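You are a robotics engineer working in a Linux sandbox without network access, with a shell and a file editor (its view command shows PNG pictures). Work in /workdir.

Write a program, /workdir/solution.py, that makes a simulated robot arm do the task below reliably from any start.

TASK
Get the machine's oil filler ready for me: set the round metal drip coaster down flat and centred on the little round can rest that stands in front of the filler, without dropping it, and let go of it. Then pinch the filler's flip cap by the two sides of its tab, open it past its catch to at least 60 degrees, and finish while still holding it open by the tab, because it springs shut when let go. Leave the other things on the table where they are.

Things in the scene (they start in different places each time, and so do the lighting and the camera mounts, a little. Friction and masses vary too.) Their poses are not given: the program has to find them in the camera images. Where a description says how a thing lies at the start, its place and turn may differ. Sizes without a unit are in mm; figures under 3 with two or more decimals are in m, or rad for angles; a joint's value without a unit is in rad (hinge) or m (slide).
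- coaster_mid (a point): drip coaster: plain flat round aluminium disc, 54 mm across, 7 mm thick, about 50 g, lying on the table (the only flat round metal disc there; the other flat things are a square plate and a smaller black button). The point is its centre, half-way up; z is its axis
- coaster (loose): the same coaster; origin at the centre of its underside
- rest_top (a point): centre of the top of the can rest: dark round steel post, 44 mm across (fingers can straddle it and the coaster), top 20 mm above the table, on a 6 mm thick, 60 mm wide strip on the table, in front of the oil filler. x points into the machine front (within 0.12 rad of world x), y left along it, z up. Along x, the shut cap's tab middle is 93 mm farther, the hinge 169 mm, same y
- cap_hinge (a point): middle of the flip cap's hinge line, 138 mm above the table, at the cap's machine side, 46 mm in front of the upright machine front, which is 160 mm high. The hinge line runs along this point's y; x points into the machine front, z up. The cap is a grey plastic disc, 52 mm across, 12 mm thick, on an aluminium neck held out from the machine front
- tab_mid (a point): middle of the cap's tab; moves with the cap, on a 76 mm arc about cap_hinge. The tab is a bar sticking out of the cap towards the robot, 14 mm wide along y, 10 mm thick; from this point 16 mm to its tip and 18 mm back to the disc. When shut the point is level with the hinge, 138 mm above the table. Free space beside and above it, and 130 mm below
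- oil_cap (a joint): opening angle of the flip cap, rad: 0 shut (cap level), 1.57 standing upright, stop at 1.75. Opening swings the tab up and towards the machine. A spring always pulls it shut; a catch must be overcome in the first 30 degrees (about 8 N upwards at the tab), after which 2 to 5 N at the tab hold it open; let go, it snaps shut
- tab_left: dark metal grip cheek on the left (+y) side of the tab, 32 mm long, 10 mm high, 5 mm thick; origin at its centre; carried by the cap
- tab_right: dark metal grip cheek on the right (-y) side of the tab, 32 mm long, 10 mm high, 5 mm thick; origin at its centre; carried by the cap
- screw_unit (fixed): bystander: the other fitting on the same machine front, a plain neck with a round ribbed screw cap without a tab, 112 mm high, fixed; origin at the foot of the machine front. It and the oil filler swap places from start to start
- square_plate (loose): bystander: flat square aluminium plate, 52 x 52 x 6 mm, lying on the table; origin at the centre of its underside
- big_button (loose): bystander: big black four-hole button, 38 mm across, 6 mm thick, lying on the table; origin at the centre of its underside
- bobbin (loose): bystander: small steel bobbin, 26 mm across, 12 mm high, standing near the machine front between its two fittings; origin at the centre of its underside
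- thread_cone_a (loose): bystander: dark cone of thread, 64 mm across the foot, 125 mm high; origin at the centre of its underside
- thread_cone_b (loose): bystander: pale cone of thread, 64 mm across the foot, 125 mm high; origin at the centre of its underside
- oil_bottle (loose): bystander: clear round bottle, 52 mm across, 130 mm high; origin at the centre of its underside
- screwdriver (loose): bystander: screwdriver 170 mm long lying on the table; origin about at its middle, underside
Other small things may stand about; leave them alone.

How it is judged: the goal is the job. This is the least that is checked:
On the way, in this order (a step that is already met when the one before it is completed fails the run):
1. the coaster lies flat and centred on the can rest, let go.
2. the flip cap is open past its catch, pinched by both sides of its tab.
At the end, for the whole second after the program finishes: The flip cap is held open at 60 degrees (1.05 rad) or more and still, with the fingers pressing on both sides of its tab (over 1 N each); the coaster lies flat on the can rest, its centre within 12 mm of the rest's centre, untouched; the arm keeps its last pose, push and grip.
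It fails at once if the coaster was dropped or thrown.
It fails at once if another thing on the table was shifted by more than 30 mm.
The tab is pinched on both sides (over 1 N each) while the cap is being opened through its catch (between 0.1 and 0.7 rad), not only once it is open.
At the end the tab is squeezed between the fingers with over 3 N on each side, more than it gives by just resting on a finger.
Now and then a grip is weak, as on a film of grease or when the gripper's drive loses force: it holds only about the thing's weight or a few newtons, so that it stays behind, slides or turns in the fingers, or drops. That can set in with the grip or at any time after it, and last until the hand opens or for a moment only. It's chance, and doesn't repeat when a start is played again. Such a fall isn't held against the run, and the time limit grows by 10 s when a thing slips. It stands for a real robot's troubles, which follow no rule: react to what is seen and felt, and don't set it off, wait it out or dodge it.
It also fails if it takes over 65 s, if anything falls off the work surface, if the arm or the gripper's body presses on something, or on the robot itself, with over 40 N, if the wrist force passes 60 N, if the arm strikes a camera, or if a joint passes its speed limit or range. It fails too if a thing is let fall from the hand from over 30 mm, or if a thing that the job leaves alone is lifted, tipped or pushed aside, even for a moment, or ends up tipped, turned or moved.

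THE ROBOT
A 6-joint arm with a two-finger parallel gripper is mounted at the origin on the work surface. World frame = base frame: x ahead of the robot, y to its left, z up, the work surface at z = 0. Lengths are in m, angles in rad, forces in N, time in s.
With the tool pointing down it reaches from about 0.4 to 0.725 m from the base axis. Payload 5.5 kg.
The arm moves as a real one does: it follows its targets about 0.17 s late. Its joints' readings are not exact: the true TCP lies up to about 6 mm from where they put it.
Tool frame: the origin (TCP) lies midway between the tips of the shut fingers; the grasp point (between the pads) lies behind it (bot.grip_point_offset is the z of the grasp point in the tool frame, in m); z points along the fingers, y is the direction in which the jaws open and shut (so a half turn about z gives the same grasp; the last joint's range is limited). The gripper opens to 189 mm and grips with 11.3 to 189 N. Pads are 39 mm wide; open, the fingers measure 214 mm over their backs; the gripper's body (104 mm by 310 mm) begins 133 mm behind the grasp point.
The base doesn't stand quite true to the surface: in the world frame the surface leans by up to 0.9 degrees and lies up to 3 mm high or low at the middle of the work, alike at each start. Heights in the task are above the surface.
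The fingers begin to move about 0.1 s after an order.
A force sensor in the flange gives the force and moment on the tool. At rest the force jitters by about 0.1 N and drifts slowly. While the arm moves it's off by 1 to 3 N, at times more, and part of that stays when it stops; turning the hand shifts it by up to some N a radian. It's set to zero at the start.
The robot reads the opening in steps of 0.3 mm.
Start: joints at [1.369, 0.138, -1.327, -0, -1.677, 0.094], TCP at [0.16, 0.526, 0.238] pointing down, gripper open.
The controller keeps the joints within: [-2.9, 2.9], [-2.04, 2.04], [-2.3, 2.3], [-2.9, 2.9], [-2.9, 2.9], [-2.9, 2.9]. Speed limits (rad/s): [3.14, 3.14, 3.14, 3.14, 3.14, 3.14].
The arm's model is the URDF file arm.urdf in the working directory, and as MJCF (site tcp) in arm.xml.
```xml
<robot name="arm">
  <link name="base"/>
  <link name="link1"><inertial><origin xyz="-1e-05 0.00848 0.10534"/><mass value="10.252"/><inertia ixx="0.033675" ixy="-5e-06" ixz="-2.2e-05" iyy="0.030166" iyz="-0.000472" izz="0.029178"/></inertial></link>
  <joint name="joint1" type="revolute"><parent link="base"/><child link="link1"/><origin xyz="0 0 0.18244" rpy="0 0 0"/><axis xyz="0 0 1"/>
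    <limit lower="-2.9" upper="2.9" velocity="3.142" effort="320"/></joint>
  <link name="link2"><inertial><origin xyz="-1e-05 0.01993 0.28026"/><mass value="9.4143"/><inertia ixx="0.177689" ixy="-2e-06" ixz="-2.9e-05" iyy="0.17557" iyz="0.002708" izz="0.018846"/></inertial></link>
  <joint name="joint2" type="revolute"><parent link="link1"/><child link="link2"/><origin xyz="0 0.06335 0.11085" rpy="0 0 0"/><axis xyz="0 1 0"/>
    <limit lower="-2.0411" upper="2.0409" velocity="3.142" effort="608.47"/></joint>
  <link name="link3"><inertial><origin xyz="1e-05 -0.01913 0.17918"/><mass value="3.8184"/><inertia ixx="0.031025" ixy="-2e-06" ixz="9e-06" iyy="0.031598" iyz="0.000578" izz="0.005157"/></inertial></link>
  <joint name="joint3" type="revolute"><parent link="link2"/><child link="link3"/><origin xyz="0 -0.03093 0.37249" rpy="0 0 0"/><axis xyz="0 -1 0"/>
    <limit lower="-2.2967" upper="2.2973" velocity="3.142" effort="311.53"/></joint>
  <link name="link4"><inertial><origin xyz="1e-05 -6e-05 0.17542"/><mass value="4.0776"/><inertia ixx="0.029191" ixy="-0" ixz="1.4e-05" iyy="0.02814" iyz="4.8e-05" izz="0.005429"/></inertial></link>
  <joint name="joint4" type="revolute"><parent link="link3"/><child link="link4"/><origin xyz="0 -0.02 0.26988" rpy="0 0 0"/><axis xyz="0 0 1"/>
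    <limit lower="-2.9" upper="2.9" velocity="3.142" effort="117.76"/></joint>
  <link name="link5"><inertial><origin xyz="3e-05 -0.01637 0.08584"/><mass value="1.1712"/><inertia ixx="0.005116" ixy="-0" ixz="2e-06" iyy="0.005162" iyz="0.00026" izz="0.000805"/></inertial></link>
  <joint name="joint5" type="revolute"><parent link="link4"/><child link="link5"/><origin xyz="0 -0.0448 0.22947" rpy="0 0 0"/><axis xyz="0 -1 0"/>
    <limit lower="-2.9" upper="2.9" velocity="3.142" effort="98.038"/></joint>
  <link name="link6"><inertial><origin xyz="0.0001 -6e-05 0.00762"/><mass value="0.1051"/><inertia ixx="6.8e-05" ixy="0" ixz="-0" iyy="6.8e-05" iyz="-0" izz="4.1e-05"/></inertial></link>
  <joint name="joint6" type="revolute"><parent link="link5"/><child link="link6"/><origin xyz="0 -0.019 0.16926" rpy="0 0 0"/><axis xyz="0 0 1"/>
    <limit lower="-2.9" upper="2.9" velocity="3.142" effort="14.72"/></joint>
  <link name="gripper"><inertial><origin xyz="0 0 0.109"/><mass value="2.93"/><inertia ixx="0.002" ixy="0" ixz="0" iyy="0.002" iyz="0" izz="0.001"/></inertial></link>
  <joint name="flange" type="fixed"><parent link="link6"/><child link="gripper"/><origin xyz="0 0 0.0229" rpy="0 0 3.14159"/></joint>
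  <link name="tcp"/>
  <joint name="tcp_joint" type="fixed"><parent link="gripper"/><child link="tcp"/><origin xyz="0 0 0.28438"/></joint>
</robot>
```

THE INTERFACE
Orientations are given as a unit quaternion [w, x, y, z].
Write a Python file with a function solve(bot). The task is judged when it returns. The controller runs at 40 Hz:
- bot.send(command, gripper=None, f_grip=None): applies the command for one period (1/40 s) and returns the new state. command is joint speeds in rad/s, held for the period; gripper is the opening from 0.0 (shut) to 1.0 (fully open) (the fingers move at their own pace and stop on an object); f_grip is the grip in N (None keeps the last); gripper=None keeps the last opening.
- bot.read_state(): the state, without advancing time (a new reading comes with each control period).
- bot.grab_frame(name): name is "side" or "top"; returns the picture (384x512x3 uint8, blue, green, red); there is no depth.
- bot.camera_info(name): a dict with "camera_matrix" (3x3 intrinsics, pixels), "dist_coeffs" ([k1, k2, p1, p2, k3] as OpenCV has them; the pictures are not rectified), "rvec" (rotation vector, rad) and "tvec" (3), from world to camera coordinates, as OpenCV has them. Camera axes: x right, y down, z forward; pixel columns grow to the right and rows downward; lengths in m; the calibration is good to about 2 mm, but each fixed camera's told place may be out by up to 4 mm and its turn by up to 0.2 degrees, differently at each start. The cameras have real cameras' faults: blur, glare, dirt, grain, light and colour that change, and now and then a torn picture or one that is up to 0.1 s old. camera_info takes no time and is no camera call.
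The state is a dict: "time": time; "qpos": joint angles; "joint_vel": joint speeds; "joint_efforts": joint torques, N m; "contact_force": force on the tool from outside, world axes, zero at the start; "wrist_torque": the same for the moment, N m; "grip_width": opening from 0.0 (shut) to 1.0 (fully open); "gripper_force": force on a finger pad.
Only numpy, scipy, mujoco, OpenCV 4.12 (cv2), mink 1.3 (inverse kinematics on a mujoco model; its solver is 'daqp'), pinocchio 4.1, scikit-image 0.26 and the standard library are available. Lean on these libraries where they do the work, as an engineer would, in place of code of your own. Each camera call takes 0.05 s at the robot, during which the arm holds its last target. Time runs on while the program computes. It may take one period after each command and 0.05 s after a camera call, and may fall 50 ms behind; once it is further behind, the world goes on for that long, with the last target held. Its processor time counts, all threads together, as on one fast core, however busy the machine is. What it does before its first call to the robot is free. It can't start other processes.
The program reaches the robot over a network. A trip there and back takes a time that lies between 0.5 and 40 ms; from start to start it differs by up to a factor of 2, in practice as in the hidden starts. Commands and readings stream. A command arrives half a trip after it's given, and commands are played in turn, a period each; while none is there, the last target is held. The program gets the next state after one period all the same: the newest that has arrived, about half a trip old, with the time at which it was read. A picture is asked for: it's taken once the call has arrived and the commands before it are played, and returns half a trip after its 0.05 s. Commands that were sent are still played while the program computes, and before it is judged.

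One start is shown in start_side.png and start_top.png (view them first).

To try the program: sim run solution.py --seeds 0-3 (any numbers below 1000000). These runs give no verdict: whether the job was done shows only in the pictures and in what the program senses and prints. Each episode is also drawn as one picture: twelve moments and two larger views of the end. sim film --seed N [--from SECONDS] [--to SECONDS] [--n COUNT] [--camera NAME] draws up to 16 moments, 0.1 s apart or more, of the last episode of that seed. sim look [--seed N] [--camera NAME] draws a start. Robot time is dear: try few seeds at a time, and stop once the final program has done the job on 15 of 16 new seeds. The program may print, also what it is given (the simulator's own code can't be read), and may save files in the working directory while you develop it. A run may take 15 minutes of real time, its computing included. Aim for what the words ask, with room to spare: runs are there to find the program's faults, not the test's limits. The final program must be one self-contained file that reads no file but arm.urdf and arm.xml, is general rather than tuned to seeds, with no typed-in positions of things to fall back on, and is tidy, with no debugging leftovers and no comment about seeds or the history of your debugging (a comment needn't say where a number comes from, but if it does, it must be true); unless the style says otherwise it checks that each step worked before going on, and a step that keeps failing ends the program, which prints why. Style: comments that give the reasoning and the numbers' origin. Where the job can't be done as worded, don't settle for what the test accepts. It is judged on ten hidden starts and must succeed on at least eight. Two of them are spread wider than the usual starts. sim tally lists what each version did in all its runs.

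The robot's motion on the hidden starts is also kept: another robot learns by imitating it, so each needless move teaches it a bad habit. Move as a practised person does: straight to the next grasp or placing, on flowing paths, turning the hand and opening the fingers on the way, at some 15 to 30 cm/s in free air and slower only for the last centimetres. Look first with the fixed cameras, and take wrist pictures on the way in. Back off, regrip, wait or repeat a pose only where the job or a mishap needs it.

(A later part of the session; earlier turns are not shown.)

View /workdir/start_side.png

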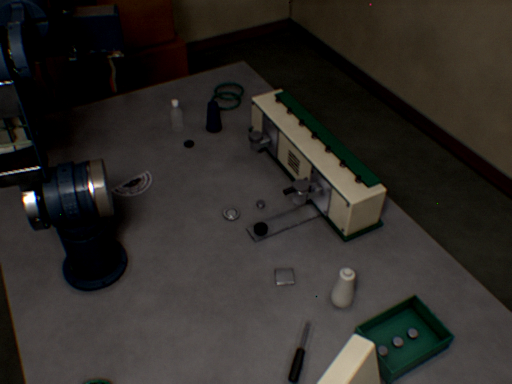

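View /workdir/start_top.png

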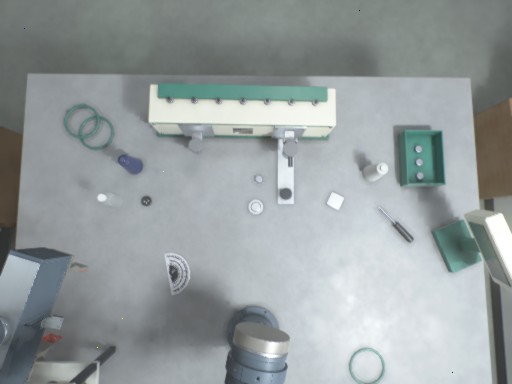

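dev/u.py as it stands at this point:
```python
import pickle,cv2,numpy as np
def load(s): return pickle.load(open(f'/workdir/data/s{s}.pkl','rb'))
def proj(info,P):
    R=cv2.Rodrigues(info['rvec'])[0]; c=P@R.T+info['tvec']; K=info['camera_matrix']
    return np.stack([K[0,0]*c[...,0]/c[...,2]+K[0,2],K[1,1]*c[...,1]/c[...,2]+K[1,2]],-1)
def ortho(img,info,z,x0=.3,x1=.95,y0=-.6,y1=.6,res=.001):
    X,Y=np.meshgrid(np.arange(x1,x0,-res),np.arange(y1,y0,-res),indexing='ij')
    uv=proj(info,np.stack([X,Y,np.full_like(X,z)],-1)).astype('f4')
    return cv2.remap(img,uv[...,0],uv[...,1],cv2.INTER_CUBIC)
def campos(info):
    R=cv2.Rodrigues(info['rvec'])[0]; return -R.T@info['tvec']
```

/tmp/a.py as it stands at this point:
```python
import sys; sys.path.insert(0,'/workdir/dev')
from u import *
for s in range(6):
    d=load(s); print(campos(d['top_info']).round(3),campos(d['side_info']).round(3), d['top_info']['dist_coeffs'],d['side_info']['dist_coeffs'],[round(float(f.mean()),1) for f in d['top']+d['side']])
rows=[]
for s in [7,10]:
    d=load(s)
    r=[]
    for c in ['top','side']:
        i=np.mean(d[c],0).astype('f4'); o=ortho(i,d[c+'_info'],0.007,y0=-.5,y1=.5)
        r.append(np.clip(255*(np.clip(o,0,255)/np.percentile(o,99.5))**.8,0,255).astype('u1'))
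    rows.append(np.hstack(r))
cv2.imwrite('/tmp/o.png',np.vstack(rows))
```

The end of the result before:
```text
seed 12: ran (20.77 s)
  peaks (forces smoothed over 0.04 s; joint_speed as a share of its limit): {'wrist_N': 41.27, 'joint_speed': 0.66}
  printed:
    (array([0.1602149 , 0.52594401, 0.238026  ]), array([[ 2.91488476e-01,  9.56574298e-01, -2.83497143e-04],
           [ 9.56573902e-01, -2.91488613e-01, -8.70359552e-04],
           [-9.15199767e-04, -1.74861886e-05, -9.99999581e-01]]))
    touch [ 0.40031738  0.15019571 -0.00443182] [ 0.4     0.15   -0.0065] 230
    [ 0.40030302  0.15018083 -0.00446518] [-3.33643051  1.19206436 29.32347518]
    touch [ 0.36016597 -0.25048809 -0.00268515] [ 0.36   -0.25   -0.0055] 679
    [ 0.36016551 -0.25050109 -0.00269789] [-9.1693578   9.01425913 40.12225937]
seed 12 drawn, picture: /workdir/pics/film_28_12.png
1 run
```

```bash
cd /workdir; cat > /tmp/a.py <<'E'
import sys; sys.path.insert(0,'/workdir/dev')
from u import *
np.set_printoptions(precision=2,suppress=True,linewidth=200)
D=pickle.load(open('data/probe.pkl','rb')); L=D['log']
for i in list(range(0,116,5))+list(range(215,285,1))+list(range(285,len(L),12)):
    l=L[i]; print(i,'%.3f'%l['time'],l['pc']*1e3,l['p']*1e3,l['contact_force'],'%.1f'%(l['grip_width']*189),(l['qc']-l['qpos'])*1e3,l['qpos'][5].round(2))
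r=[]
for n,p in D['pics'].items():
    i=np.mean(p['side'],0).astype('u1'); r.append(cv2.resize(i[60:300,100:400],None,fx=3,fy=3,interpolation=cv2.INTER_CUBIC)); print(n,p['q'])
cv2.imwrite('/tmp/o.png',np.vstack([np.hstack(r[:2]),np.hstack(r[2:])]))
E
python /tmp/a.py
```

View /tmp/o.png

```text
0 0.025 [160.22 525.94 238.03] [160.21 525.94 238.03] [0.09 0.09 0.25] 189.1 [-0.01 -0.   -0.   -0.01  0.   -0.02] 0.09
5 0.150 [160.69 525.2  237.99] [160.22 525.94 238.03] [-0.1   0.08  0.08] 182.5 [-1.12 -1.58 -1.83  0.    0.25 -4.79] 0.09
10 0.275 [162.9  521.73 237.82] [160.21 525.94 238.05] [-1.32  0.41 -1.92] 149.0 [ -6.36  -8.93 -10.28  -0.04   1.31 -23.49] 0.09
15 0.400 [167.83 514.   237.45] [162.   523.93 239.44] [-1.14  2.11  0.04] 111.7 [-14.34 -18.89 -24.61  -0.05   3.53 -53.69] 0.07
20 0.525 [176.01 501.17 236.84] [166.32 516.38 238.98] [-2.04  0.95  0.3 ] 83.0 [-24.03 -30.43 -37.08  -0.11   5.72 -93.67] 0.03
25 0.650 [187.63 482.96 235.96] [173.76 504.97 238.51] [-0.95  1.82  0.28] 79.8 [ -36.04  -42.6   -50.04   -0.16    6.33 -139.1 ] -0.05
30 0.775 [202.55 459.57 234.84] [184.55 488.36 237.84] [-1.23  2.67 -0.53] 79.5 [ -49.68  -52.99  -60.38   -0.24    6.17 -185.98] -0.16
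35 0.900 [220.38 431.62 233.5 ] [198.68 466.59 236.92] [-1.72  0.73  0.98] 79.5 [ -64.47  -59.91  -66.35   -0.32    5.12 -231.02] -0.31
40 1.025 [240.51 400.06 231.99] [215.84 440.15 235.79] [-2.43  2.31 -0.47] 79.5 [ -79.68  -62.22  -67.21   -0.39    3.55 -271.29] -0.49
45 1.150 [262.2  366.05 230.36] [235.47 409.85 234.43] [-0.56  0.77 -0.24] 79.5 [ -94.2   -59.41  -63.     -0.43    2.06 -304.  ] -0.7
50 1.275 [284.6  330.92 228.68] [256.85 376.83 232.87] [ 0.21  0.66 -0.18] 79.5 [-106.43  -51.68  -54.54   -0.46    1.17 -326.35] -0.94
55 1.400 [306.83 296.08 227.  ] [279.25 342.51 231.19] [ 0.23 -0.17 -0.58] 79.5 [-114.46  -40.11  -43.22   -0.44    0.79 -335.81] -1.19
60 1.525 [327.99 262.9  225.41] [301.63 307.95 229.49] [-0.44  0.75  1.05] 79.5 [-116.59  -26.57  -30.79   -0.38    1.46 -330.62] -1.45
65 1.650 [347.28 232.65 223.96] [322.87 274.29 227.81] [ 0.29 -1.46  0.59] 79.5 [-111.97  -13.39  -19.     -0.31    3.33 -310.35] -1.71
70 1.775 [364.01 206.43 222.71] [342.25 243.05 226.26] [-0.02 -0.31 -0.05] 79.5 [-100.95   -2.6    -9.35   -0.25    5.33 -276.36] -1.95
75 1.900 [377.64 185.06 221.68] [359.54 215.76 224.95] [ 1.1   0.19 -0.84] 79.5 [ -84.99    4.65   -2.7    -0.19    5.72 -231.6 ] -2.16
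80 2.025 [387.88 169.   220.91] [373.72 192.86 224.75] [ 1.49 -0.86  0.81] 79.5 [ -66.12   11.18    1.65   -0.14    5.53 -180.18] -2.33
85 2.150 [394.72 158.27 220.4 ] [383.64 174.5  222.78] [ 1.33 -0.88  0.37] 79.5 [ -46.51   12.27    5.54   -0.11    4.83 -126.87] -2.47
90 2.275 [398.48 152.38 220.11] [389.97 161.38 220.42] [ 1.07 -1.31  0.17] 79.5 [-28.3   10.25   8.05  -0.11   3.85 -76.96] -2.57
95 2.400 [399.86 150.23 220.01] [393.56 153.42 218.75] [ 0.08 -0.88 -1.26] 79.5 [-13.57   7.54   8.92  -0.1    2.97 -36.21] -2.62
100 2.525 [400. 150. 220.] [396.61 150.42 219.11] [ 1.2  -1.43  0.45] 79.5 [ -4.5    4.78   5.85  -0.1    1.74 -11.06] -2.65
105 2.650 [400. 150. 220.] [398.49 149.93 219.71] [ 0.03 -0.41  0.01] 79.5 [-1.38  2.65  2.82 -0.11  0.83 -2.61] -2.66
110 2.775 [400. 150. 220.] [399.33 149.98 220.03] [ 0.06 -0.55 -0.16] 79.5 [-0.57  1.48  1.18 -0.11  0.46 -0.57] -2.66
115 2.900 [400. 150. 220.] [399.74 150.05 220.19] [ 0.7  -0.4  -0.13] 79.5 [-0.27  0.91  0.39 -0.1   0.25 -0.12] -2.66
215 5.717 [400. 150.  -3.] [400.29 150.19  -1.08] [ 0.72 -0.28 -0.1 ] 79.5 [ 0.02  2.31 -2.05 -0.1   3.56  0.  ] -2.66
216 5.742 [400.   150.    -3.25] [400.29 150.2   -1.33] [ 0.57  0.14 -0.18] 79.5 [ 0.    2.3  -2.06 -0.1   3.56 -0.  ] -2.66
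217 5.767 [400.  150.   -3.5] [400.28 150.19  -1.58] [ 0.23 -0.13  0.2 ] 79.5 [ 0.01  2.31 -2.04 -0.1   3.57  0.01] -2.66
218 5.792 [400.   150.    -3.75] [400.29 150.2   -1.82] [ 0.59 -0.35  0.38] 79.5 [ 0.    2.32 -2.05 -0.1   3.57 -0.  ] -2.66
219 5.817 [400. 150.  -4.] [400.29 150.19  -2.08] [ 0.18 -0.53  0.26] 79.5 [ 0.02  2.31 -2.04 -0.1   3.57  0.  ] -2.66
220 5.842 [400.   150.    -4.25] [400.29 150.2   -2.33] [ 0.95 -0.67  0.56] 79.5 [ 0.01  2.32 -2.05 -0.1   3.57  0.  ] -2.66
221 5.867 [400.  150.   -4.5] [400.3  150.2   -2.57] [ 1.01 -1.09  0.52] 79.5 [ 0.01  2.33 -2.04 -0.1   3.56 -0.01] -2.66
222 5.892 [400.   150.    -4.75] [400.29 150.2   -2.83] [ 0.78 -0.95  0.36] 79.5 [ 0.01  2.33 -2.04 -0.1   3.57  0.  ] -2.66
223 5.917 [400. 150.  -5.] [400.29 150.2   -3.08] [ 0.76 -0.86  0.77] 79.5 [ 0.01  2.33 -2.04 -0.1   3.57  0.  ] -2.66
224 5.942 [400.   150.    -5.25] [400.3  150.2   -3.33] [ 1.14 -0.33  0.24] 79.5 [ 0.01  2.33 -2.04 -0.1   3.57  0.01] -2.66
225 5.967 [400.  150.   -5.5] [400.29 150.2   -3.58] [ 1.32 -0.1   0.82] 79.5 [ 0.01  2.33 -2.04 -0.1   3.58  0.01] -2.66
226 5.992 [400.   150.    -5.75] [400.28 150.19  -3.83] [ 0.95 -0.15  0.41] 79.5 [ 0.01  2.34 -2.03 -0.1   3.59 -0.  ] -2.66
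227 6.017 [400. 150.  -6.] [400.29 150.2   -4.07] [0.88 0.14 0.82] 79.5 [ 0.01  2.34 -2.04 -0.1   3.59  0.  ] -2.66
228 6.042 [400.   150.    -6.25] [400.3  150.2   -4.32] [0.91 0.1  0.33] 79.5 [ 0.01  2.35 -2.03 -0.1   3.58  0.01] -2.66
229 6.067 [400.  150.   -6.5] [400.32 150.2   -4.43] [-2.81  0.62 19.69] 79.5 [ 0.    2.46 -2.23 -0.07  3.9  -0.05] -2.66
230 6.092 [400.   150.    -3.43] [400.3  150.19  -4.46] [-3.47  0.85 24.98] 79.5 [-0.01 -1.21  1.1  -0.07 -3.04 -0.06] -2.66
231 6.117 [400.   150.    -3.43] [400.31 150.18  -4.46] [-3.59  1.44 29.43] 79.5 [ 0.01 -1.25  1.08 -0.05 -3.05 -0.05] -2.66
232 6.142 [400.   150.    -3.43] [400.31 150.18  -4.46] [-3.64  1.51 29.26] 79.5 [ 0.   -1.26  1.08 -0.04 -3.04 -0.05] -2.66
233 6.167 [400.   150.    -3.43] [400.3  150.18  -4.47] [-3.53  1.53 29.1 ] 79.5 [ 0.   -1.27  1.09 -0.05 -3.04 -0.04] -2.66
234 6.192 [400.   150.    -3.43] [400.3  150.18  -4.47] [-3.36  1.59 29.22] 79.5 [-0.   -1.27  1.08 -0.05 -3.05 -0.06] -2.66
235 6.217 [400.   150.    -3.43] [400.3  150.18  -4.47] [-3.59  1.22 29.2 ] 79.5 [ 0.   -1.26  1.09 -0.05 -3.04 -0.05] -2.66
236 6.242 [400.   150.    -3.43] [400.31 150.19  -4.46] [-3.74  1.47 29.29] 79.5 [-0.01 -1.25  1.07 -0.05 -3.05 -0.05] -2.66
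237 6.267 [400.   150.    -3.43] [400.3  150.18  -4.47] [-3.5   1.31 29.13] 79.5 [ 0.   -1.25  1.09 -0.04 -3.05 -0.05] -2.66
238 6.292 [400.   150.    -3.43] [400.3  150.19  -4.47] [-3.86  1.35 29.18] 79.5 [ 0.   -1.26  1.08 -0.06 -3.04 -0.06] -2.66
239 6.317 [400.   150.    -3.43] [400.3  150.18  -4.47] [-3.46  1.28 28.96] 79.5 [-0.   -1.26  1.08 -0.04 -3.04 -0.05] -2.66
240 6.342 [400.   150.    -3.43] [400.3  150.19  -4.47] [-3.81  1.18 29.06] 79.5 [-0.   -1.25  1.09 -0.06 -3.05 -0.05] -2.66
241 6.367 [400.   150.    -3.43] [400.3  150.18  -4.47] [-3.54  1.42 29.32] 79.5 [ 0.   -1.25  1.09 -0.05 -3.04 -0.04] -2.66
242 6.392 [400.   150.    -3.43] [400.3  150.18  -4.47] [-3.48  1.23 29.21] 79.5 [-0.   -1.25  1.09 -0.05 -3.04 -0.06] -2.66
243 6.417 [400.   150.    -3.43] [400.3  150.18  -4.47] [-3.37  1.17 29.23] 79.5 [ 0.   -1.27  1.08 -0.06 -3.04 -0.06] -2.66
244 6.442 [400.   150.    -3.43] [400.3  150.19  -4.47] [-3.63  0.95 29.13] 79.5 [-0.   -1.25  1.08 -0.06 -3.04 -0.05] -2.66
245 6.467 [400.   150.    -3.43] [400.3  150.19  -4.46] [-3.71  1.61 29.29] 79.5 [-0.   -1.25  1.08 -0.05 -3.03 -0.05] -2.66
246 6.492 [400.   150.    -3.43] [400.3  150.18  -4.47] [-3.43  1.26 29.15] 79.5 [-0.   -1.26  1.08 -0.05 -3.05 -0.05] -2.66
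247 6.517 [400.   150.    -3.43] [400.3  150.19  -4.46] [-3.39  1.5  29.41] 79.5 [-0.   -1.25  1.08 -0.07 -3.04 -0.06] -2.66
248 6.542 [400.   150.    -3.43] [400.3  150.18  -4.47] [-3.48  1.07 29.25] 79.5 [-0.   -1.25  1.08 -0.05 -3.04 -0.05] -2.66
249 6.567 [400.   150.    -3.43] [400.3  150.18  -4.47] [-3.57  1.27 29.21] 79.5 [ 0.   -1.26  1.09 -0.05 -3.04 -0.06] -2.66
250 6.592 [400.   150.    -3.43] [400.31 150.18  -4.46] [-3.91  1.19 29.19] 79.5 [ 0.   -1.26  1.07 -0.05 -3.04 -0.05] -2.66
251 6.617 [400.   150.    -3.43] [400.3  150.17  -4.47] [-3.76  1.46 28.97] 79.5 [ 0.01 -1.27  1.08 -0.05 -3.04 -0.06] -2.66
252 6.642 [400.   150.    -3.43] [400.3  150.18  -4.47] [-3.63  1.26 29.  ] 79.5 [ 0.01 -1.26  1.08 -0.06 -3.05 -0.05] -2.66
253 6.667 [400.   150.    -3.43] [400.31 150.19  -4.46] [-3.31  1.15 29.  ] 79.5 [-0.01 -1.25  1.08 -0.05 -3.05 -0.05] -2.66
254 6.692 [400.   150.    -3.43] [400.3  150.18  -4.47] [-3.34  1.19 29.32] 79.5 [ 0.   -1.25  1.09 -0.05 -3.04 -0.05] -2.66
255 6.717 [400.  150.   -3.4] [400.3  150.18  -4.47] [-3.56  1.23 29.1 ] 79.5 [ 0.01 -1.31  1.12 -0.05 -3.12 -0.05] -2.66
256 6.742 [400.   150.    -3.16] [400.3  150.18  -4.47] [-3.53  1.25 29.17] 79.5 [ 0.   -1.57  1.38 -0.05 -3.66 -0.06] -2.66
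257 6.767 [400.   150.    -2.57] [400.31 150.19  -4.47] [-3.38  1.2  29.24] 79.5 [-0.   -2.26  2.02 -0.06 -4.99 -0.05] -2.66
258 6.792 [400.   150.    -1.54] [400.3  150.18  -4.47] [-3.55  1.48 28.99] 79.5 [ 0.01 -3.45  3.17 -0.05 -7.33 -0.06] -2.66
259 6.817 [400.   150.     0.02] [400.3  150.18  -4.46] [-3.34  0.99 28.9 ] 79.5 [ -0.01  -5.22   4.89  -0.05 -10.82  -0.06] -2.66
260 6.842 [400.  150.    2.1] [400.29 150.18  -4.47] [-2.1   1.56 28.06] 79.5 [ -0.01  -7.59   7.23  -0.04 -15.5   -0.03] -2.66
261 6.867 [400.  150.    4.7] [400.28 150.16  -4.46] [ 1.92  2.86 24.31] 79.5 [  0.01 -10.49  10.17  -0.03 -21.29   0.02] -2.66
262 6.892 [400.   150.     7.78] [400.24 150.15  -4.4 ] [7.22 3.22 9.69] 79.5 [  0.   -13.7   13.75  -0.06 -28.09   0.19] -2.66
263 6.917 [400.   150.    11.27] [399.75 149.92  -4.28] [ 2.55  1.12 -1.38] 79.5 [  0.01 -17.03  17.93  -0.1  -34.64   0.33] -2.66
264 6.942 [400.   150.    15.09] [398.7  149.37  -3.89] [ 2.86  0.44 -0.12] 79.5 [  0.01 -20.12  22.44  -0.1  -40.11   0.34] -2.66
265 6.967 [400.   150.    19.13] [397.34 148.67  -3.22] [ 1.46  0.19 -2.73] 79.5 [  0.01 -22.78  27.23  -0.1  -44.86   0.33] -2.66
266 6.992 [400.   150.    23.28] [396.16 148.06  -1.86] [-0.4  -0.35 -3.95] 79.5 [  0.01 -24.83  31.31  -0.12 -48.58   0.34] -2.66
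267 7.017 [400.   150.    27.44] [395.5  147.71   0.33] [-0.59 -0.99 -3.43] 79.5 [  0.02 -26.16  34.23  -0.12 -51.39   0.32] -2.66
268 7.042 [400.   150.    31.48] [395.36 147.64   3.25] [ 0.02 -0.51 -4.29] 79.5 [  0.   -26.75  36.    -0.11 -53.35   0.34] -2.66
269 7.067 [400.  150.   35.3] [395.59 147.76   6.72] [ 0.78 -0.65 -2.62] 79.5 [  0.01 -26.61  36.73  -0.11 -54.3    0.34] -2.66
270 7.092 [400.   150.    38.79] [396.04 147.99  10.59] [ 1.72 -0.82 -0.97] 79.5 [  0.01 -25.82  36.52  -0.1  -54.13   0.33] -2.66
271 7.117 [400.   150.    41.87] [396.58 148.26  14.65] [ 0.78 -0.45 -0.06] 79.5 [  0.01 -24.51  35.52  -0.1  -52.86   0.33] -2.66
272 7.142 [400.   150.    44.47] [397.03 148.5   18.66] [ 0.24 -0.46  0.35] 79.5 [  0.02 -22.82  33.97  -0.1  -50.52   0.33] -2.66
273 7.167 [400.   150.    46.55] [397.37 148.68  22.55] [-0.24 -0.24  0.34] 79.5 [  0.   -20.82  31.89  -0.09 -47.13   0.33] -2.66
274 7.192 [400.  150.   48.1] [397.6  148.8   26.26] [ 0.5  -0.39  2.24] 79.5 [  0.01 -18.57  29.3   -0.1  -42.77   0.33] -2.66
275 7.217 [400.   150.    49.14] [397.77 148.88  29.78] [-0.29  0.17  1.59] 79.5 [  0.01 -16.14  26.2   -0.09 -37.6    0.33] -2.66
276 7.242 [400.   150.    49.73] [397.94 148.98  33.12] [ 0.25 -0.83  1.77] 79.5 [  0.   -13.61  22.66  -0.1  -31.87   0.33] -2.66
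277 7.267 [400.   150.    49.96] [398.15 149.09  36.21] [-0.76 -0.62  1.17] 79.5 [  0.   -11.08  18.92  -0.1  -26.06   0.33] -2.66
278 7.292 [400. 150.  50.] [398.41 149.22  38.96] [-0.25 -0.49  1.46] 79.5 [  0.01  -8.73  15.3   -0.09 -20.66   0.33] -2.66
279 7.317 [400.   149.99  50.  ] [398.66 149.35  41.32] [-0.13 -0.53  2.16] 79.5 [ -0.01  -6.75  12.14  -0.1  -16.08   0.32] -2.66
280 7.342 [400.   149.95  50.02] [398.91 149.48  43.26] [ 1.24 -1.24  1.94] 79.5 [ -0.09  -5.18   9.49  -0.09 -12.44   0.24] -2.66
281 7.367 [399.98 149.85  50.06] [399.13 149.59  44.81] [ 0.67 -0.68  1.52] 79.5 [-0.29 -4.06  7.32 -0.09 -9.65  0.03] -2.66
282 7.392 [399.96 149.65  50.13] [399.29 149.68  46.01] [ 1.08 -0.86  1.98] 79.5 [-0.69 -3.38  5.57 -0.1  -7.63 -0.37] -2.66
283 7.417 [399.93 149.33  50.25] [399.43 149.75  46.94] [ 1.34 -0.99  0.99] 79.5 [-1.32 -3.11  4.13 -0.1  -6.24 -1.  ] -2.66
284 7.442 [399.89 148.86  50.43] [399.5  149.79  47.64] [ 0.72 -0.99  1.08] 79.5 [-2.26 -3.24  2.93 -0.1  -5.37 -1.93] -2.66
285 7.467 [399.82 148.22  50.67] [399.56 149.77  48.18] [ 0.71 -0.94  0.46] 79.5 [-3.43 -3.73  1.87 -0.09 -4.96 -3.2 ] -2.66
297 7.767 [397.17 121.65  60.63] [401.33 140.28  56.2 ] [ 1.2   0.99 -0.85] 79.5 [-36.04 -25.18 -12.51  -0.12 -17.27 -35.92] -2.68
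309 8.067 [390.45  54.52  85.81] [398.18  94.47  74.56] [ 0.29  1.54 -0.96] 79.5 [-89.28 -41.34 -10.53  -0.11 -37.54 -89.17] -2.78
321 8.367 [380.85 -41.48 121.81] [386.02  10.56 101.44] [-0.01 -0.68 -2.25] 79.5 [-134.63  -18.19   27.07   -0.11  -43.89 -222.06] -2.89
333 8.667 [ 371.01 -139.92  158.72] [375.59 -88.44 138.86] [-0.8  -1.17  0.13] 79.5 [-132.86   27.68   61.33   -0.1   -33.43 -473.28] -2.9
345 8.967 [ 363.68 -213.24  186.22] [ 366.39 -176.61  172.78] [-0.38 -1.65  0.7 ] 79.5 [ -85.53   42.92   62.2    -0.1   -20.42 -650.73] -2.9
357 9.267 [ 360.36 -246.35  198.63] [ 360.32 -231.41  193.49] [ 0.09 -0.73  0.48] 79.5 [ -30.93   24.53   31.37   -0.09   -7.97 -724.25] -2.9
369 9.567 [ 360. -250.  200.] [ 359.87 -248.77  199.96] [-0.07 -0.34  0.12] 79.5 [  -2.24    3.4     3.04   -0.1    -0.57 -732.08] -2.9
381 9.867 [ 360. -250.  200.] [ 360.14 -249.88  200.33] [-0.17 -0.14  0.21] 79.5 [  -0.29    0.74   -0.02   -0.11    0.05 -732.09] -2.9
393 10.483 [ 360. -250.  200.] [ 360.18 -250.04  200.36] [-0.38 -0.28  0.22] 79.5 [   0.      0.49   -0.31   -0.11    0.03 -783.52] -2.9
405 10.783 [ 360. -250.  200.] [ 360.17 -250.04  200.36] [-0.19 -0.07  0.27] 79.5 [    0.       0.48    -0.31    -0.11     0.04 -1056.03] -2.9
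417 11.083 [ 360. -250.  200.] [ 359.98 -250.41  200.42] [-0.64 -0.29 -0.01] 79.5 [    0.01     0.49    -0.31     0.78     0.03 -1464.37] -2.9
429 11.383 [ 360. -250.  200.] [ 359.97 -250.41  200.41] [-0.47  0.01 -0.19] 79.5 [    0.01     0.48    -0.31     0.78     0.03 -1772.69] -2.9
441 11.683 [ 360. -250.  200.] [ 359.97 -250.42  200.42] [-0.46  0.45 -0.06] 79.5 [    0.01     0.5     -0.32     0.78     0.03 -1852.8 ] -2.9
453 11.983 [ 360. -250.  200.] [ 359.97 -250.42  200.42] [-0.27 -0.32  0.17] 79.5 [    0.02     0.48    -0.32     0.79     0.04 -1852.84] -2.9
465 12.600 [ 360. -250.  200.] [ 359.97 -250.41  200.42] [-0.6  -0.2   0.24] 67.2 [    0.       0.48    -0.31     0.78     0.03 -1852.85] -2.9
477 12.900 [ 360. -250.  200.] [ 359.97 -250.42  200.42] [-0.66  0.04 -0.1 ] 13.7 [    0.01     0.5     -0.31     0.79     0.03 -1852.85] -2.9
489 13.200 [ 360. -250.  200.] [ 359.98 -250.41  200.42] [-0.48 -0.02  0.16] 13.1 [   -0.       0.49    -0.31     0.78     0.03 -1852.85] -2.9
501 13.500 [ 360. -250.  200.] [ 359.97 -250.41  200.41] [-0.64 -0.07 -0.18] 13.1 [    0.01     0.49    -0.31     0.79     0.04 -1852.85] -2.9
513 13.800 [ 360. -250.  200.] [ 359.97 -250.42  200.42] [-0.42  0.09 -0.12] 13.1 [    0.01     0.49    -0.32     0.79     0.04 -1852.86] -2.9
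525 14.417 [ 360. -250.  200.] [ 359.98 -250.41  200.42] [-0.76  0.11  0.01] 13.1 [    0.       0.48    -0.31     0.78     0.03 -1852.86] -2.9
537 14.717 [ 360. -250.  200.] [ 359.98 -250.41  200.42] [-0.42 -0.02  0.08] 75.3 [   -0.       0.49    -0.31     0.78     0.03 -1852.85] -2.9
549 15.017 [ 360. -250.  200.] [ 359.97 -250.41  200.42] [-0.51 -0.36  0.1 ] 79.5 [    0.       0.49    -0.31     0.79     0.04 -1852.85] -2.9
561 15.317 [ 360. -250.  200.] [ 359.97 -250.41  200.42] [-0.77 -0.08  0.22] 79.5 [    0.01     0.48    -0.31     0.78     0.04 -1852.85] -2.9
573 15.617 [ 360.   -250.    194.54] [ 359.97 -250.41  200.42] [-0.45 -0.14  0.02] 79.5 [    0.01     0.09   -11.59     0.79    10.92 -1821.49] -2.9
585 15.917 [ 360. -250.  163.] [ 361.94 -251.46  186.09] [-0.4  -0.43  2.21] 79.5 [   -0.       0.95   -45.31     0.79    41.38 -1735.02] -2.8
597 16.217 [ 360.   -250.    107.58] [ 362.52 -251.77  142.45] [-0.07 -0.21  1.8 ] 79.5 [    0.01    10.66   -60.87     0.79    65.83 -1669.16] -2.55
609 16.517 [ 360.   -250.     50.02] [ 362.94 -251.98   83.74] [-1.07 -0.31 -0.26] 79.5 [    0.01    20.58   -50.94     0.78    66.09 -1674.16] -2.22
621 16.817 [ 360.   -250.     13.59] [ 363.   -252.     34.34] [-1.47 -0.33  0.71] 79.5 [    0.      16.74   -28.39     0.78    40.1  -1746.79] -1.93
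633 17.117 [ 360.   -250.      5.01] [ 362.73 -251.85   11.17] [-0.87  0.06  0.32] 79.5 [    0.       3.67    -9.68     0.79     8.69 -1829.53] -1.8
645 17.417 [ 360. -250.    5.] [ 360.74 -250.8     6.18] [-1.01  0.3   0.48] 79.5 [    0.       0.68    -1.78     0.79     0.76 -1850.05] -1.78
657 17.717 [ 360.   -250.      2.37] [ 360.3  -250.55    4.93] [-0.88 -0.66  0.79] 79.5 [    0.       2.75    -2.82     0.79     4.52 -1851.52] -1.78
669 18.017 [ 360.   -250.     -2.13] [ 360.16 -250.49    0.64] [-0.8  -0.39  0.98] 79.5 [    0.01     3.15    -2.92     0.79     5.29 -1851.78] -1.78
681 18.317 [ 360.   -250.     -1.69] [ 360.17 -250.5    -2.7 ] [-8.63  8.91 40.25] 79.5 [    0.      -1.25     1.12     0.81    -3.11 -1851.83] -1.78
693 18.617 [ 360.   -250.     -1.69] [ 360.17 -250.49   -2.7 ] [-9.01  8.95 40.12] 79.5 [   -0.      -1.25     1.13     0.82    -3.11 -1851.83] -1.78
705 18.917 [ 360.   -250.     -1.42] [ 360.17 -250.49   -2.7 ] [-8.68  8.64 40.39] 79.5 [   -0.01    -1.54     1.41     0.82    -3.7  -1851.83] -1.78
717 19.217 [ 360.   -250.     32.08] [ 355.22 -247.85    4.46] [-2.4   1.68 -2.16] 79.5 [    0.     -25.87    35.01     0.79   -51.39 -1851.84] -1.78
a [ 0.48 -0.2  -1.69  0.   -1.65 -2.66]
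b [-0.49 -0.17 -1.71  0.   -1.6  -2.9 ]
c [-0.49 -0.17 -1.71 -0.   -1.6  -2.9 ]
d [-0.49 -0.17 -1.71 -0.   -1.6  -2.9 ]
```

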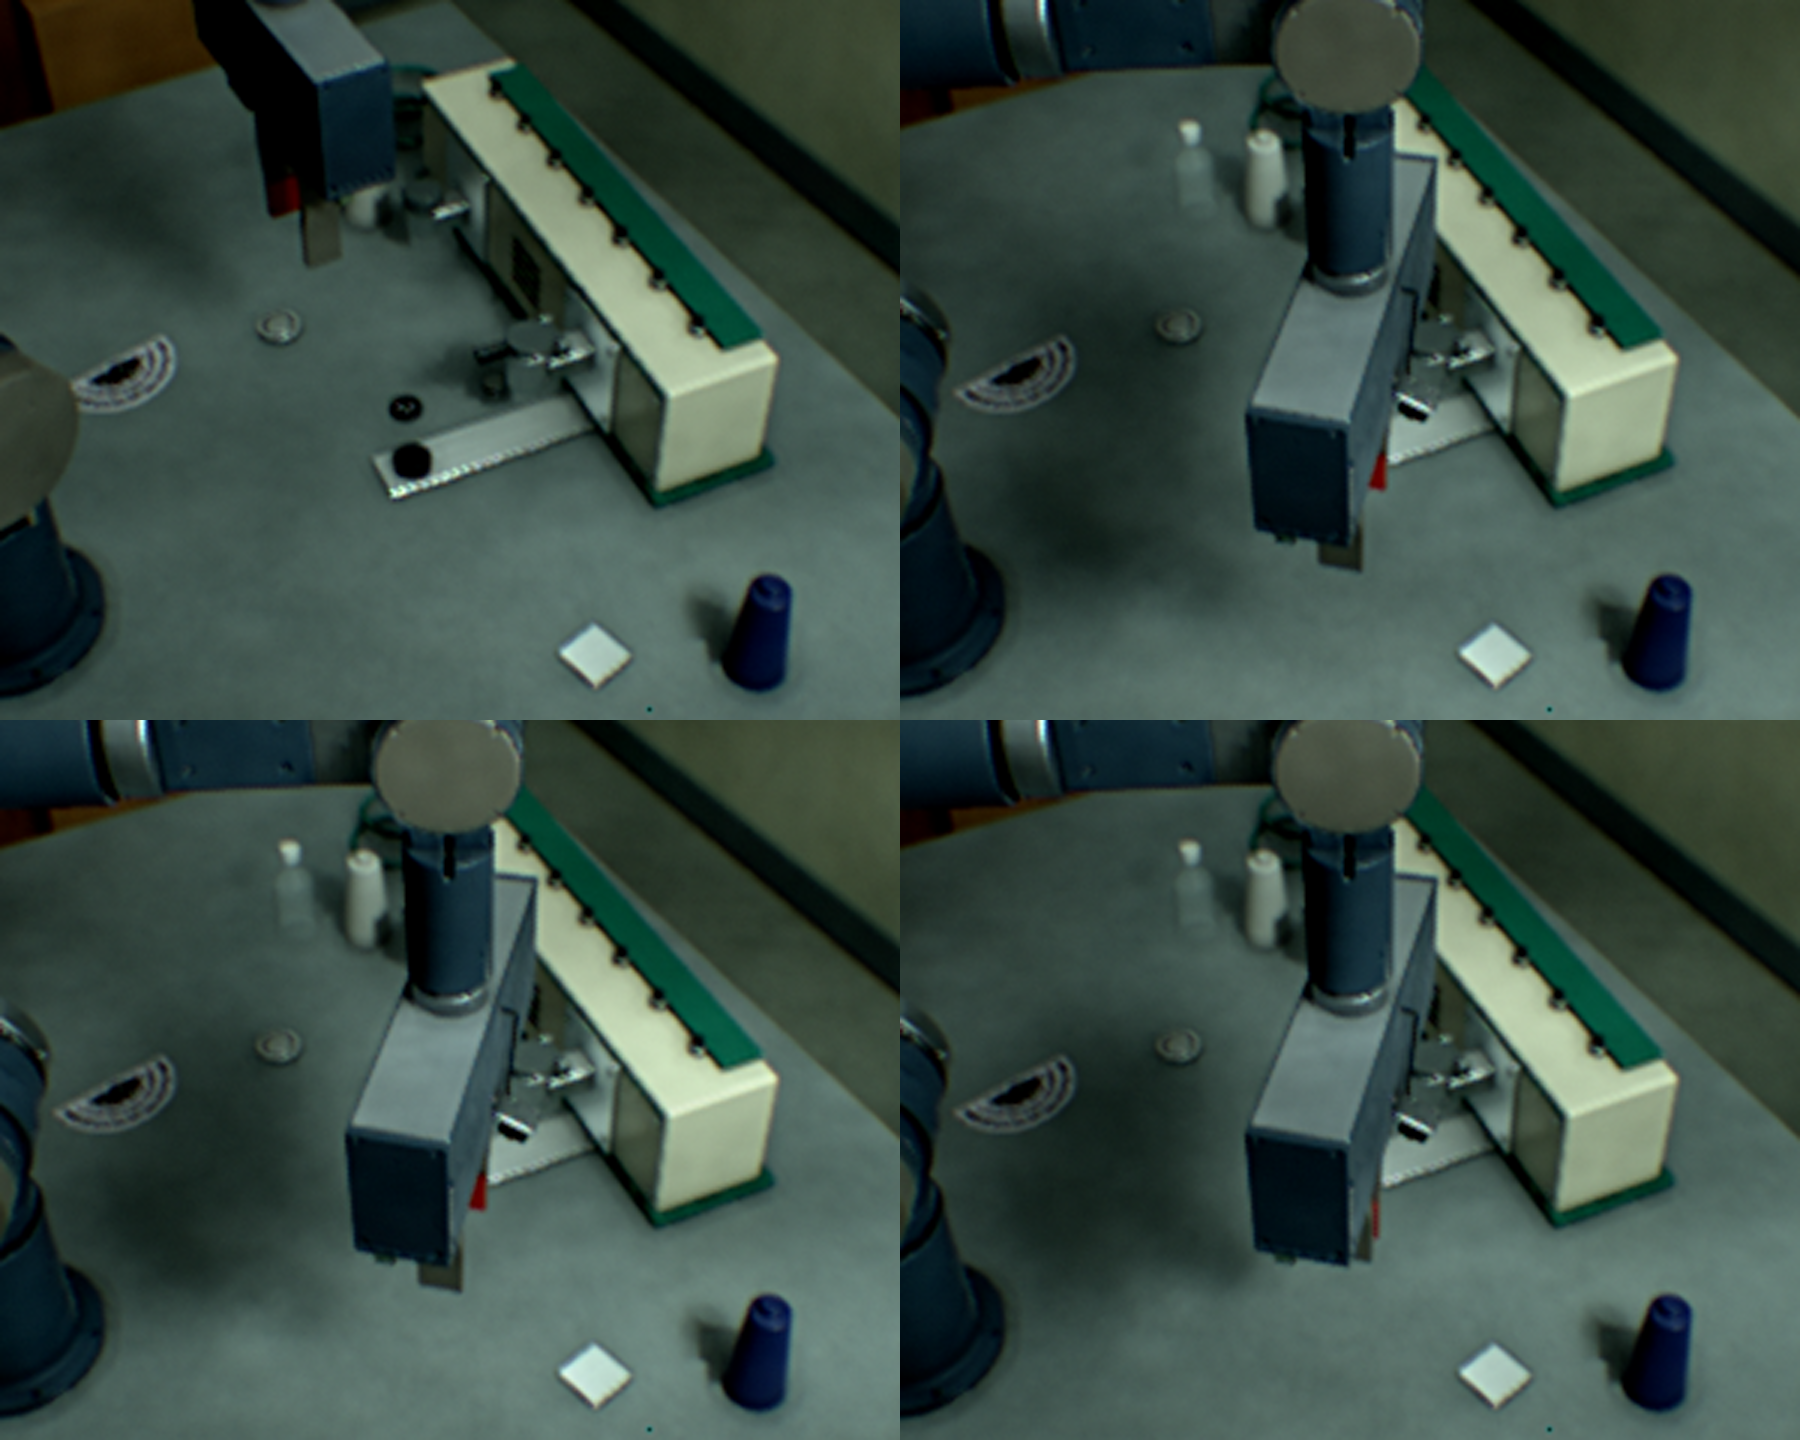

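```bash
cd /workdir; cat > dev/plot.py <<'E'
import cv2,numpy as np
COL=[(200,0,0),(0,150,0),(0,0,220),(0,160,200),(180,0,180),(100,100,100)]
def panel(t,ys,title,w=900,h=220):
    im=np.full((h,w,3),255,'u1'); ys=[np.asarray(y,float) for y in ys]; t=np.asarray(t)
    lo=min(np.nanmin(y) for y in ys); hi=max(np.nanmax(y) for y in ys)+1e-9
    X=lambda v:60+(v-t[0])/(t[-1]-t[0])*(w-70); Y=lambda v:h-20-(v-lo)/(hi-lo)*(h-40)
    for v in np.linspace(lo,hi,5): cv2.line(im,(60,int(Y(v))),(w,int(Y(v))),(225,)*3); cv2.putText(im,'%.3g'%v,(0,int(Y(v))),0,.4,0)
    for v in np.linspace(t[0],t[-1],11): cv2.line(im,(int(X(v)),0),(int(X(v)),h-15),(225,)*3); cv2.putText(im,'%.2f'%v,(int(X(v))-15,h-3),0,.4,0)
    for y,c in zip(ys,COL): cv2.polylines(im,[np.c_[X(t),Y(y)].astype('i4')],False,c,1,16)
    cv2.putText(im,title,(70,14),0,.5,0); return im
E
cat > /tmp/a.py <<'E'
import sys; sys.path.insert(0,'/workdir/dev')
from u import *; from plot import *
D=pickle.load(open('data/probe.pkl','rb')); L=D['log']
t=np.array([l['time'] for l in L]); qc=np.array([l['qc'] for l in L]); q=np.array([l['qpos'] for l in L]); v=np.array([l['joint_vel'] for l in L]); e=np.array([l['joint_efforts'] for l in L])
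vc=np.diff(qc,axis=0,prepend=qc[:1])*40
rows=[]
for j in [0,1,2,4,5]:
    rows.append(np.hstack([panel(t[a:b],[vc[a:b,j],v[a:b,j]],f'j{j+1}',h=260) for a,b in [(0,215),(215,380)]]))
cv2.imwrite('/tmp/o.png',np.vstack(rows))
np.set_printoptions(precision=2,suppress=True,linewidth=200)
for i in list(range(160,200,2))+list(range(226,236))+list(range(254,270)): print(i,(qc[i]-qc[226])[[1,2,4]]*1e3,(q[i]-qc[226])[[1,2,4]]*1e3,e[i,[1,2,4]])
E
python /tmp/a.py
```

View /tmp/o.png

```text
160 [-33.43  36.48 -69.91] [ -61.53   83.46 -139.57] [-9.82 20.1   4.24]
162 [-26.58  27.91 -54.5 ] [ -53.34   68.47 -116.52] [-10.91  20.42   4.08]
164 [-20.86  21.24 -42.11] [-45.37  55.43 -95.64] [-11.98  20.68   3.92]
166 [-16.4   16.33 -32.73] [-37.91  44.37 -77.23] [-12.97  20.87   3.79]
168 [-13.24  12.97 -26.21] [-31.26  35.25 -61.52] [-13.41  20.67   3.63]
170 [-11.29  10.95 -22.24] [-25.49  27.82 -48.65] [-14.01  20.61   3.47]
172 [-10.34   9.98 -20.32] [-20.72  21.95 -38.7 ] [-14.66  20.84   3.45]
174 [-10.07   9.71 -19.78] [-17.09  17.63 -31.46] [-14.83  20.79   3.47]
176 [-10.06   9.7  -19.76] [-14.57  14.69 -26.56] [-14.52  20.51   3.51]
178 [-10.06   9.7  -19.76] [-12.98  12.87 -23.55] [-13.8   20.05   3.58]
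180 [-10.06   9.7  -19.76] [-12.05  11.8  -21.84] [-13.08  19.58   3.66]
182 [-10.06   9.7  -19.76] [-11.53  11.19 -20.88] [-12.58  19.28   3.71]
184 [-10.06   9.7  -19.76] [-11.21  10.83 -20.36] [-12.3   19.09   3.75]
186 [-10.06   9.7  -19.76] [-11.03  10.6  -20.07] [-12.15  19.02   3.75]
188 [-10.06   9.7  -19.76] [-10.9   10.45 -19.92] [-12.08  18.96   3.77]
190 [-10.06   9.7  -19.76] [-10.82  10.34 -19.84] [-12.04  18.94   3.77]
192 [ -9.78   9.42 -19.19] [-10.76  10.25 -19.8 ] [-12.03  18.94   3.8 ]
194 [ -9.22   8.85 -18.07] [-10.69  10.18 -19.75] [-11.58  18.69   3.87]
196 [ -8.66   8.29 -16.94] [-10.5   10.   -19.43] [-11.44  18.58   3.88]
198 [ -8.09   7.73 -15.82] [-10.16   9.65 -18.79] [-11.58  18.62   3.86]
226 [0. 0. 0.] [-2.34  2.03 -3.59] [-12.16  18.55   3.82]
227 [ 0.3  -0.27  0.57] [-2.05  1.77 -3.02] [-12.16  18.55   3.82]
228 [ 0.59 -0.54  1.13] [-1.76  1.49 -2.44] [-12.17  18.54   3.83]
229 [ 0.89 -0.81  1.7 ] [-1.57  1.42 -2.2 ] [-7.37 15.15  5.13]
230 [-2.72  2.53 -5.25] [-1.51  1.43 -2.2 ] [-4.08 13.95  5.94]
231 [-2.72  2.53 -5.25] [-1.47  1.45 -2.2 ] [-4.12 14.01  6.21]
232 [-2.72  2.53 -5.25] [-1.46  1.45 -2.2 ] [-12.2   17.31   4.94]
233 [-2.72  2.53 -5.25] [-1.45  1.44 -2.21] [-18.03  19.73   3.74]
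234 [-2.72  2.53 -5.25] [-1.45  1.45 -2.2 ] [-21.62  21.35   2.77]
235 [-2.72  2.53 -5.25] [-1.46  1.44 -2.2 ] [-23.86  22.47   1.98]
254 [-2.72  2.53 -5.25] [-1.47  1.44 -2.2 ] [-27.81  25.05  -0.52]
255 [-2.76  2.57 -5.33] [-1.45  1.44 -2.21] [-27.79  25.06  -0.52]
256 [-3.03  2.83 -5.86] [-1.47  1.44 -2.21] [-27.83  25.07  -0.53]
257 [-3.71  3.47 -7.19] [-1.45  1.45 -2.2 ] [-28.17  25.22  -0.6 ]
258 [-4.91  4.62 -9.53] [-1.46  1.45 -2.2 ] [-29.57  25.8   -0.85]
259 [ -6.69   6.34 -13.03] [-1.47  1.45 -2.21] [-33.03  27.23  -1.51]
260 [ -9.05   8.68 -17.73] [-1.46  1.45 -2.23] [-39.51  29.99  -2.35]
261 [-11.95  11.63 -23.59] [-1.47  1.46 -2.3 ] [-49.7   34.44  -4.38]
262 [-15.33  15.17 -30.5 ] [-1.63  1.43 -2.42] [-53.25  40.9   -6.96]
263 [-19.08  19.25 -38.32] [-2.05  1.32 -3.68] [-62.44  49.56  -6.44]
264 [-23.07  23.78 -46.85] [-2.96  1.34 -6.74] [-62.81  60.54  -5.44]
265 [-27.2   28.65 -55.85] [ -4.42   1.43 -10.99] [-65.85  72.02  -5.25]
266 [-31.32  33.76 -65.08] [ -6.49   2.46 -16.5 ] [-67.35  74.7   -4.44]
267 [-35.32  38.96 -74.28] [ -9.16   4.73 -22.89] [-66.26  74.13  -4.2 ]
268 [-39.1  44.1 -83.2] [-12.35   8.1  -29.85] [-64.39  72.68  -4.32]
269 [-42.57  49.03 -91.6 ] [-15.96  12.3  -37.29] [-62.33  71.08  -4.46]
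```

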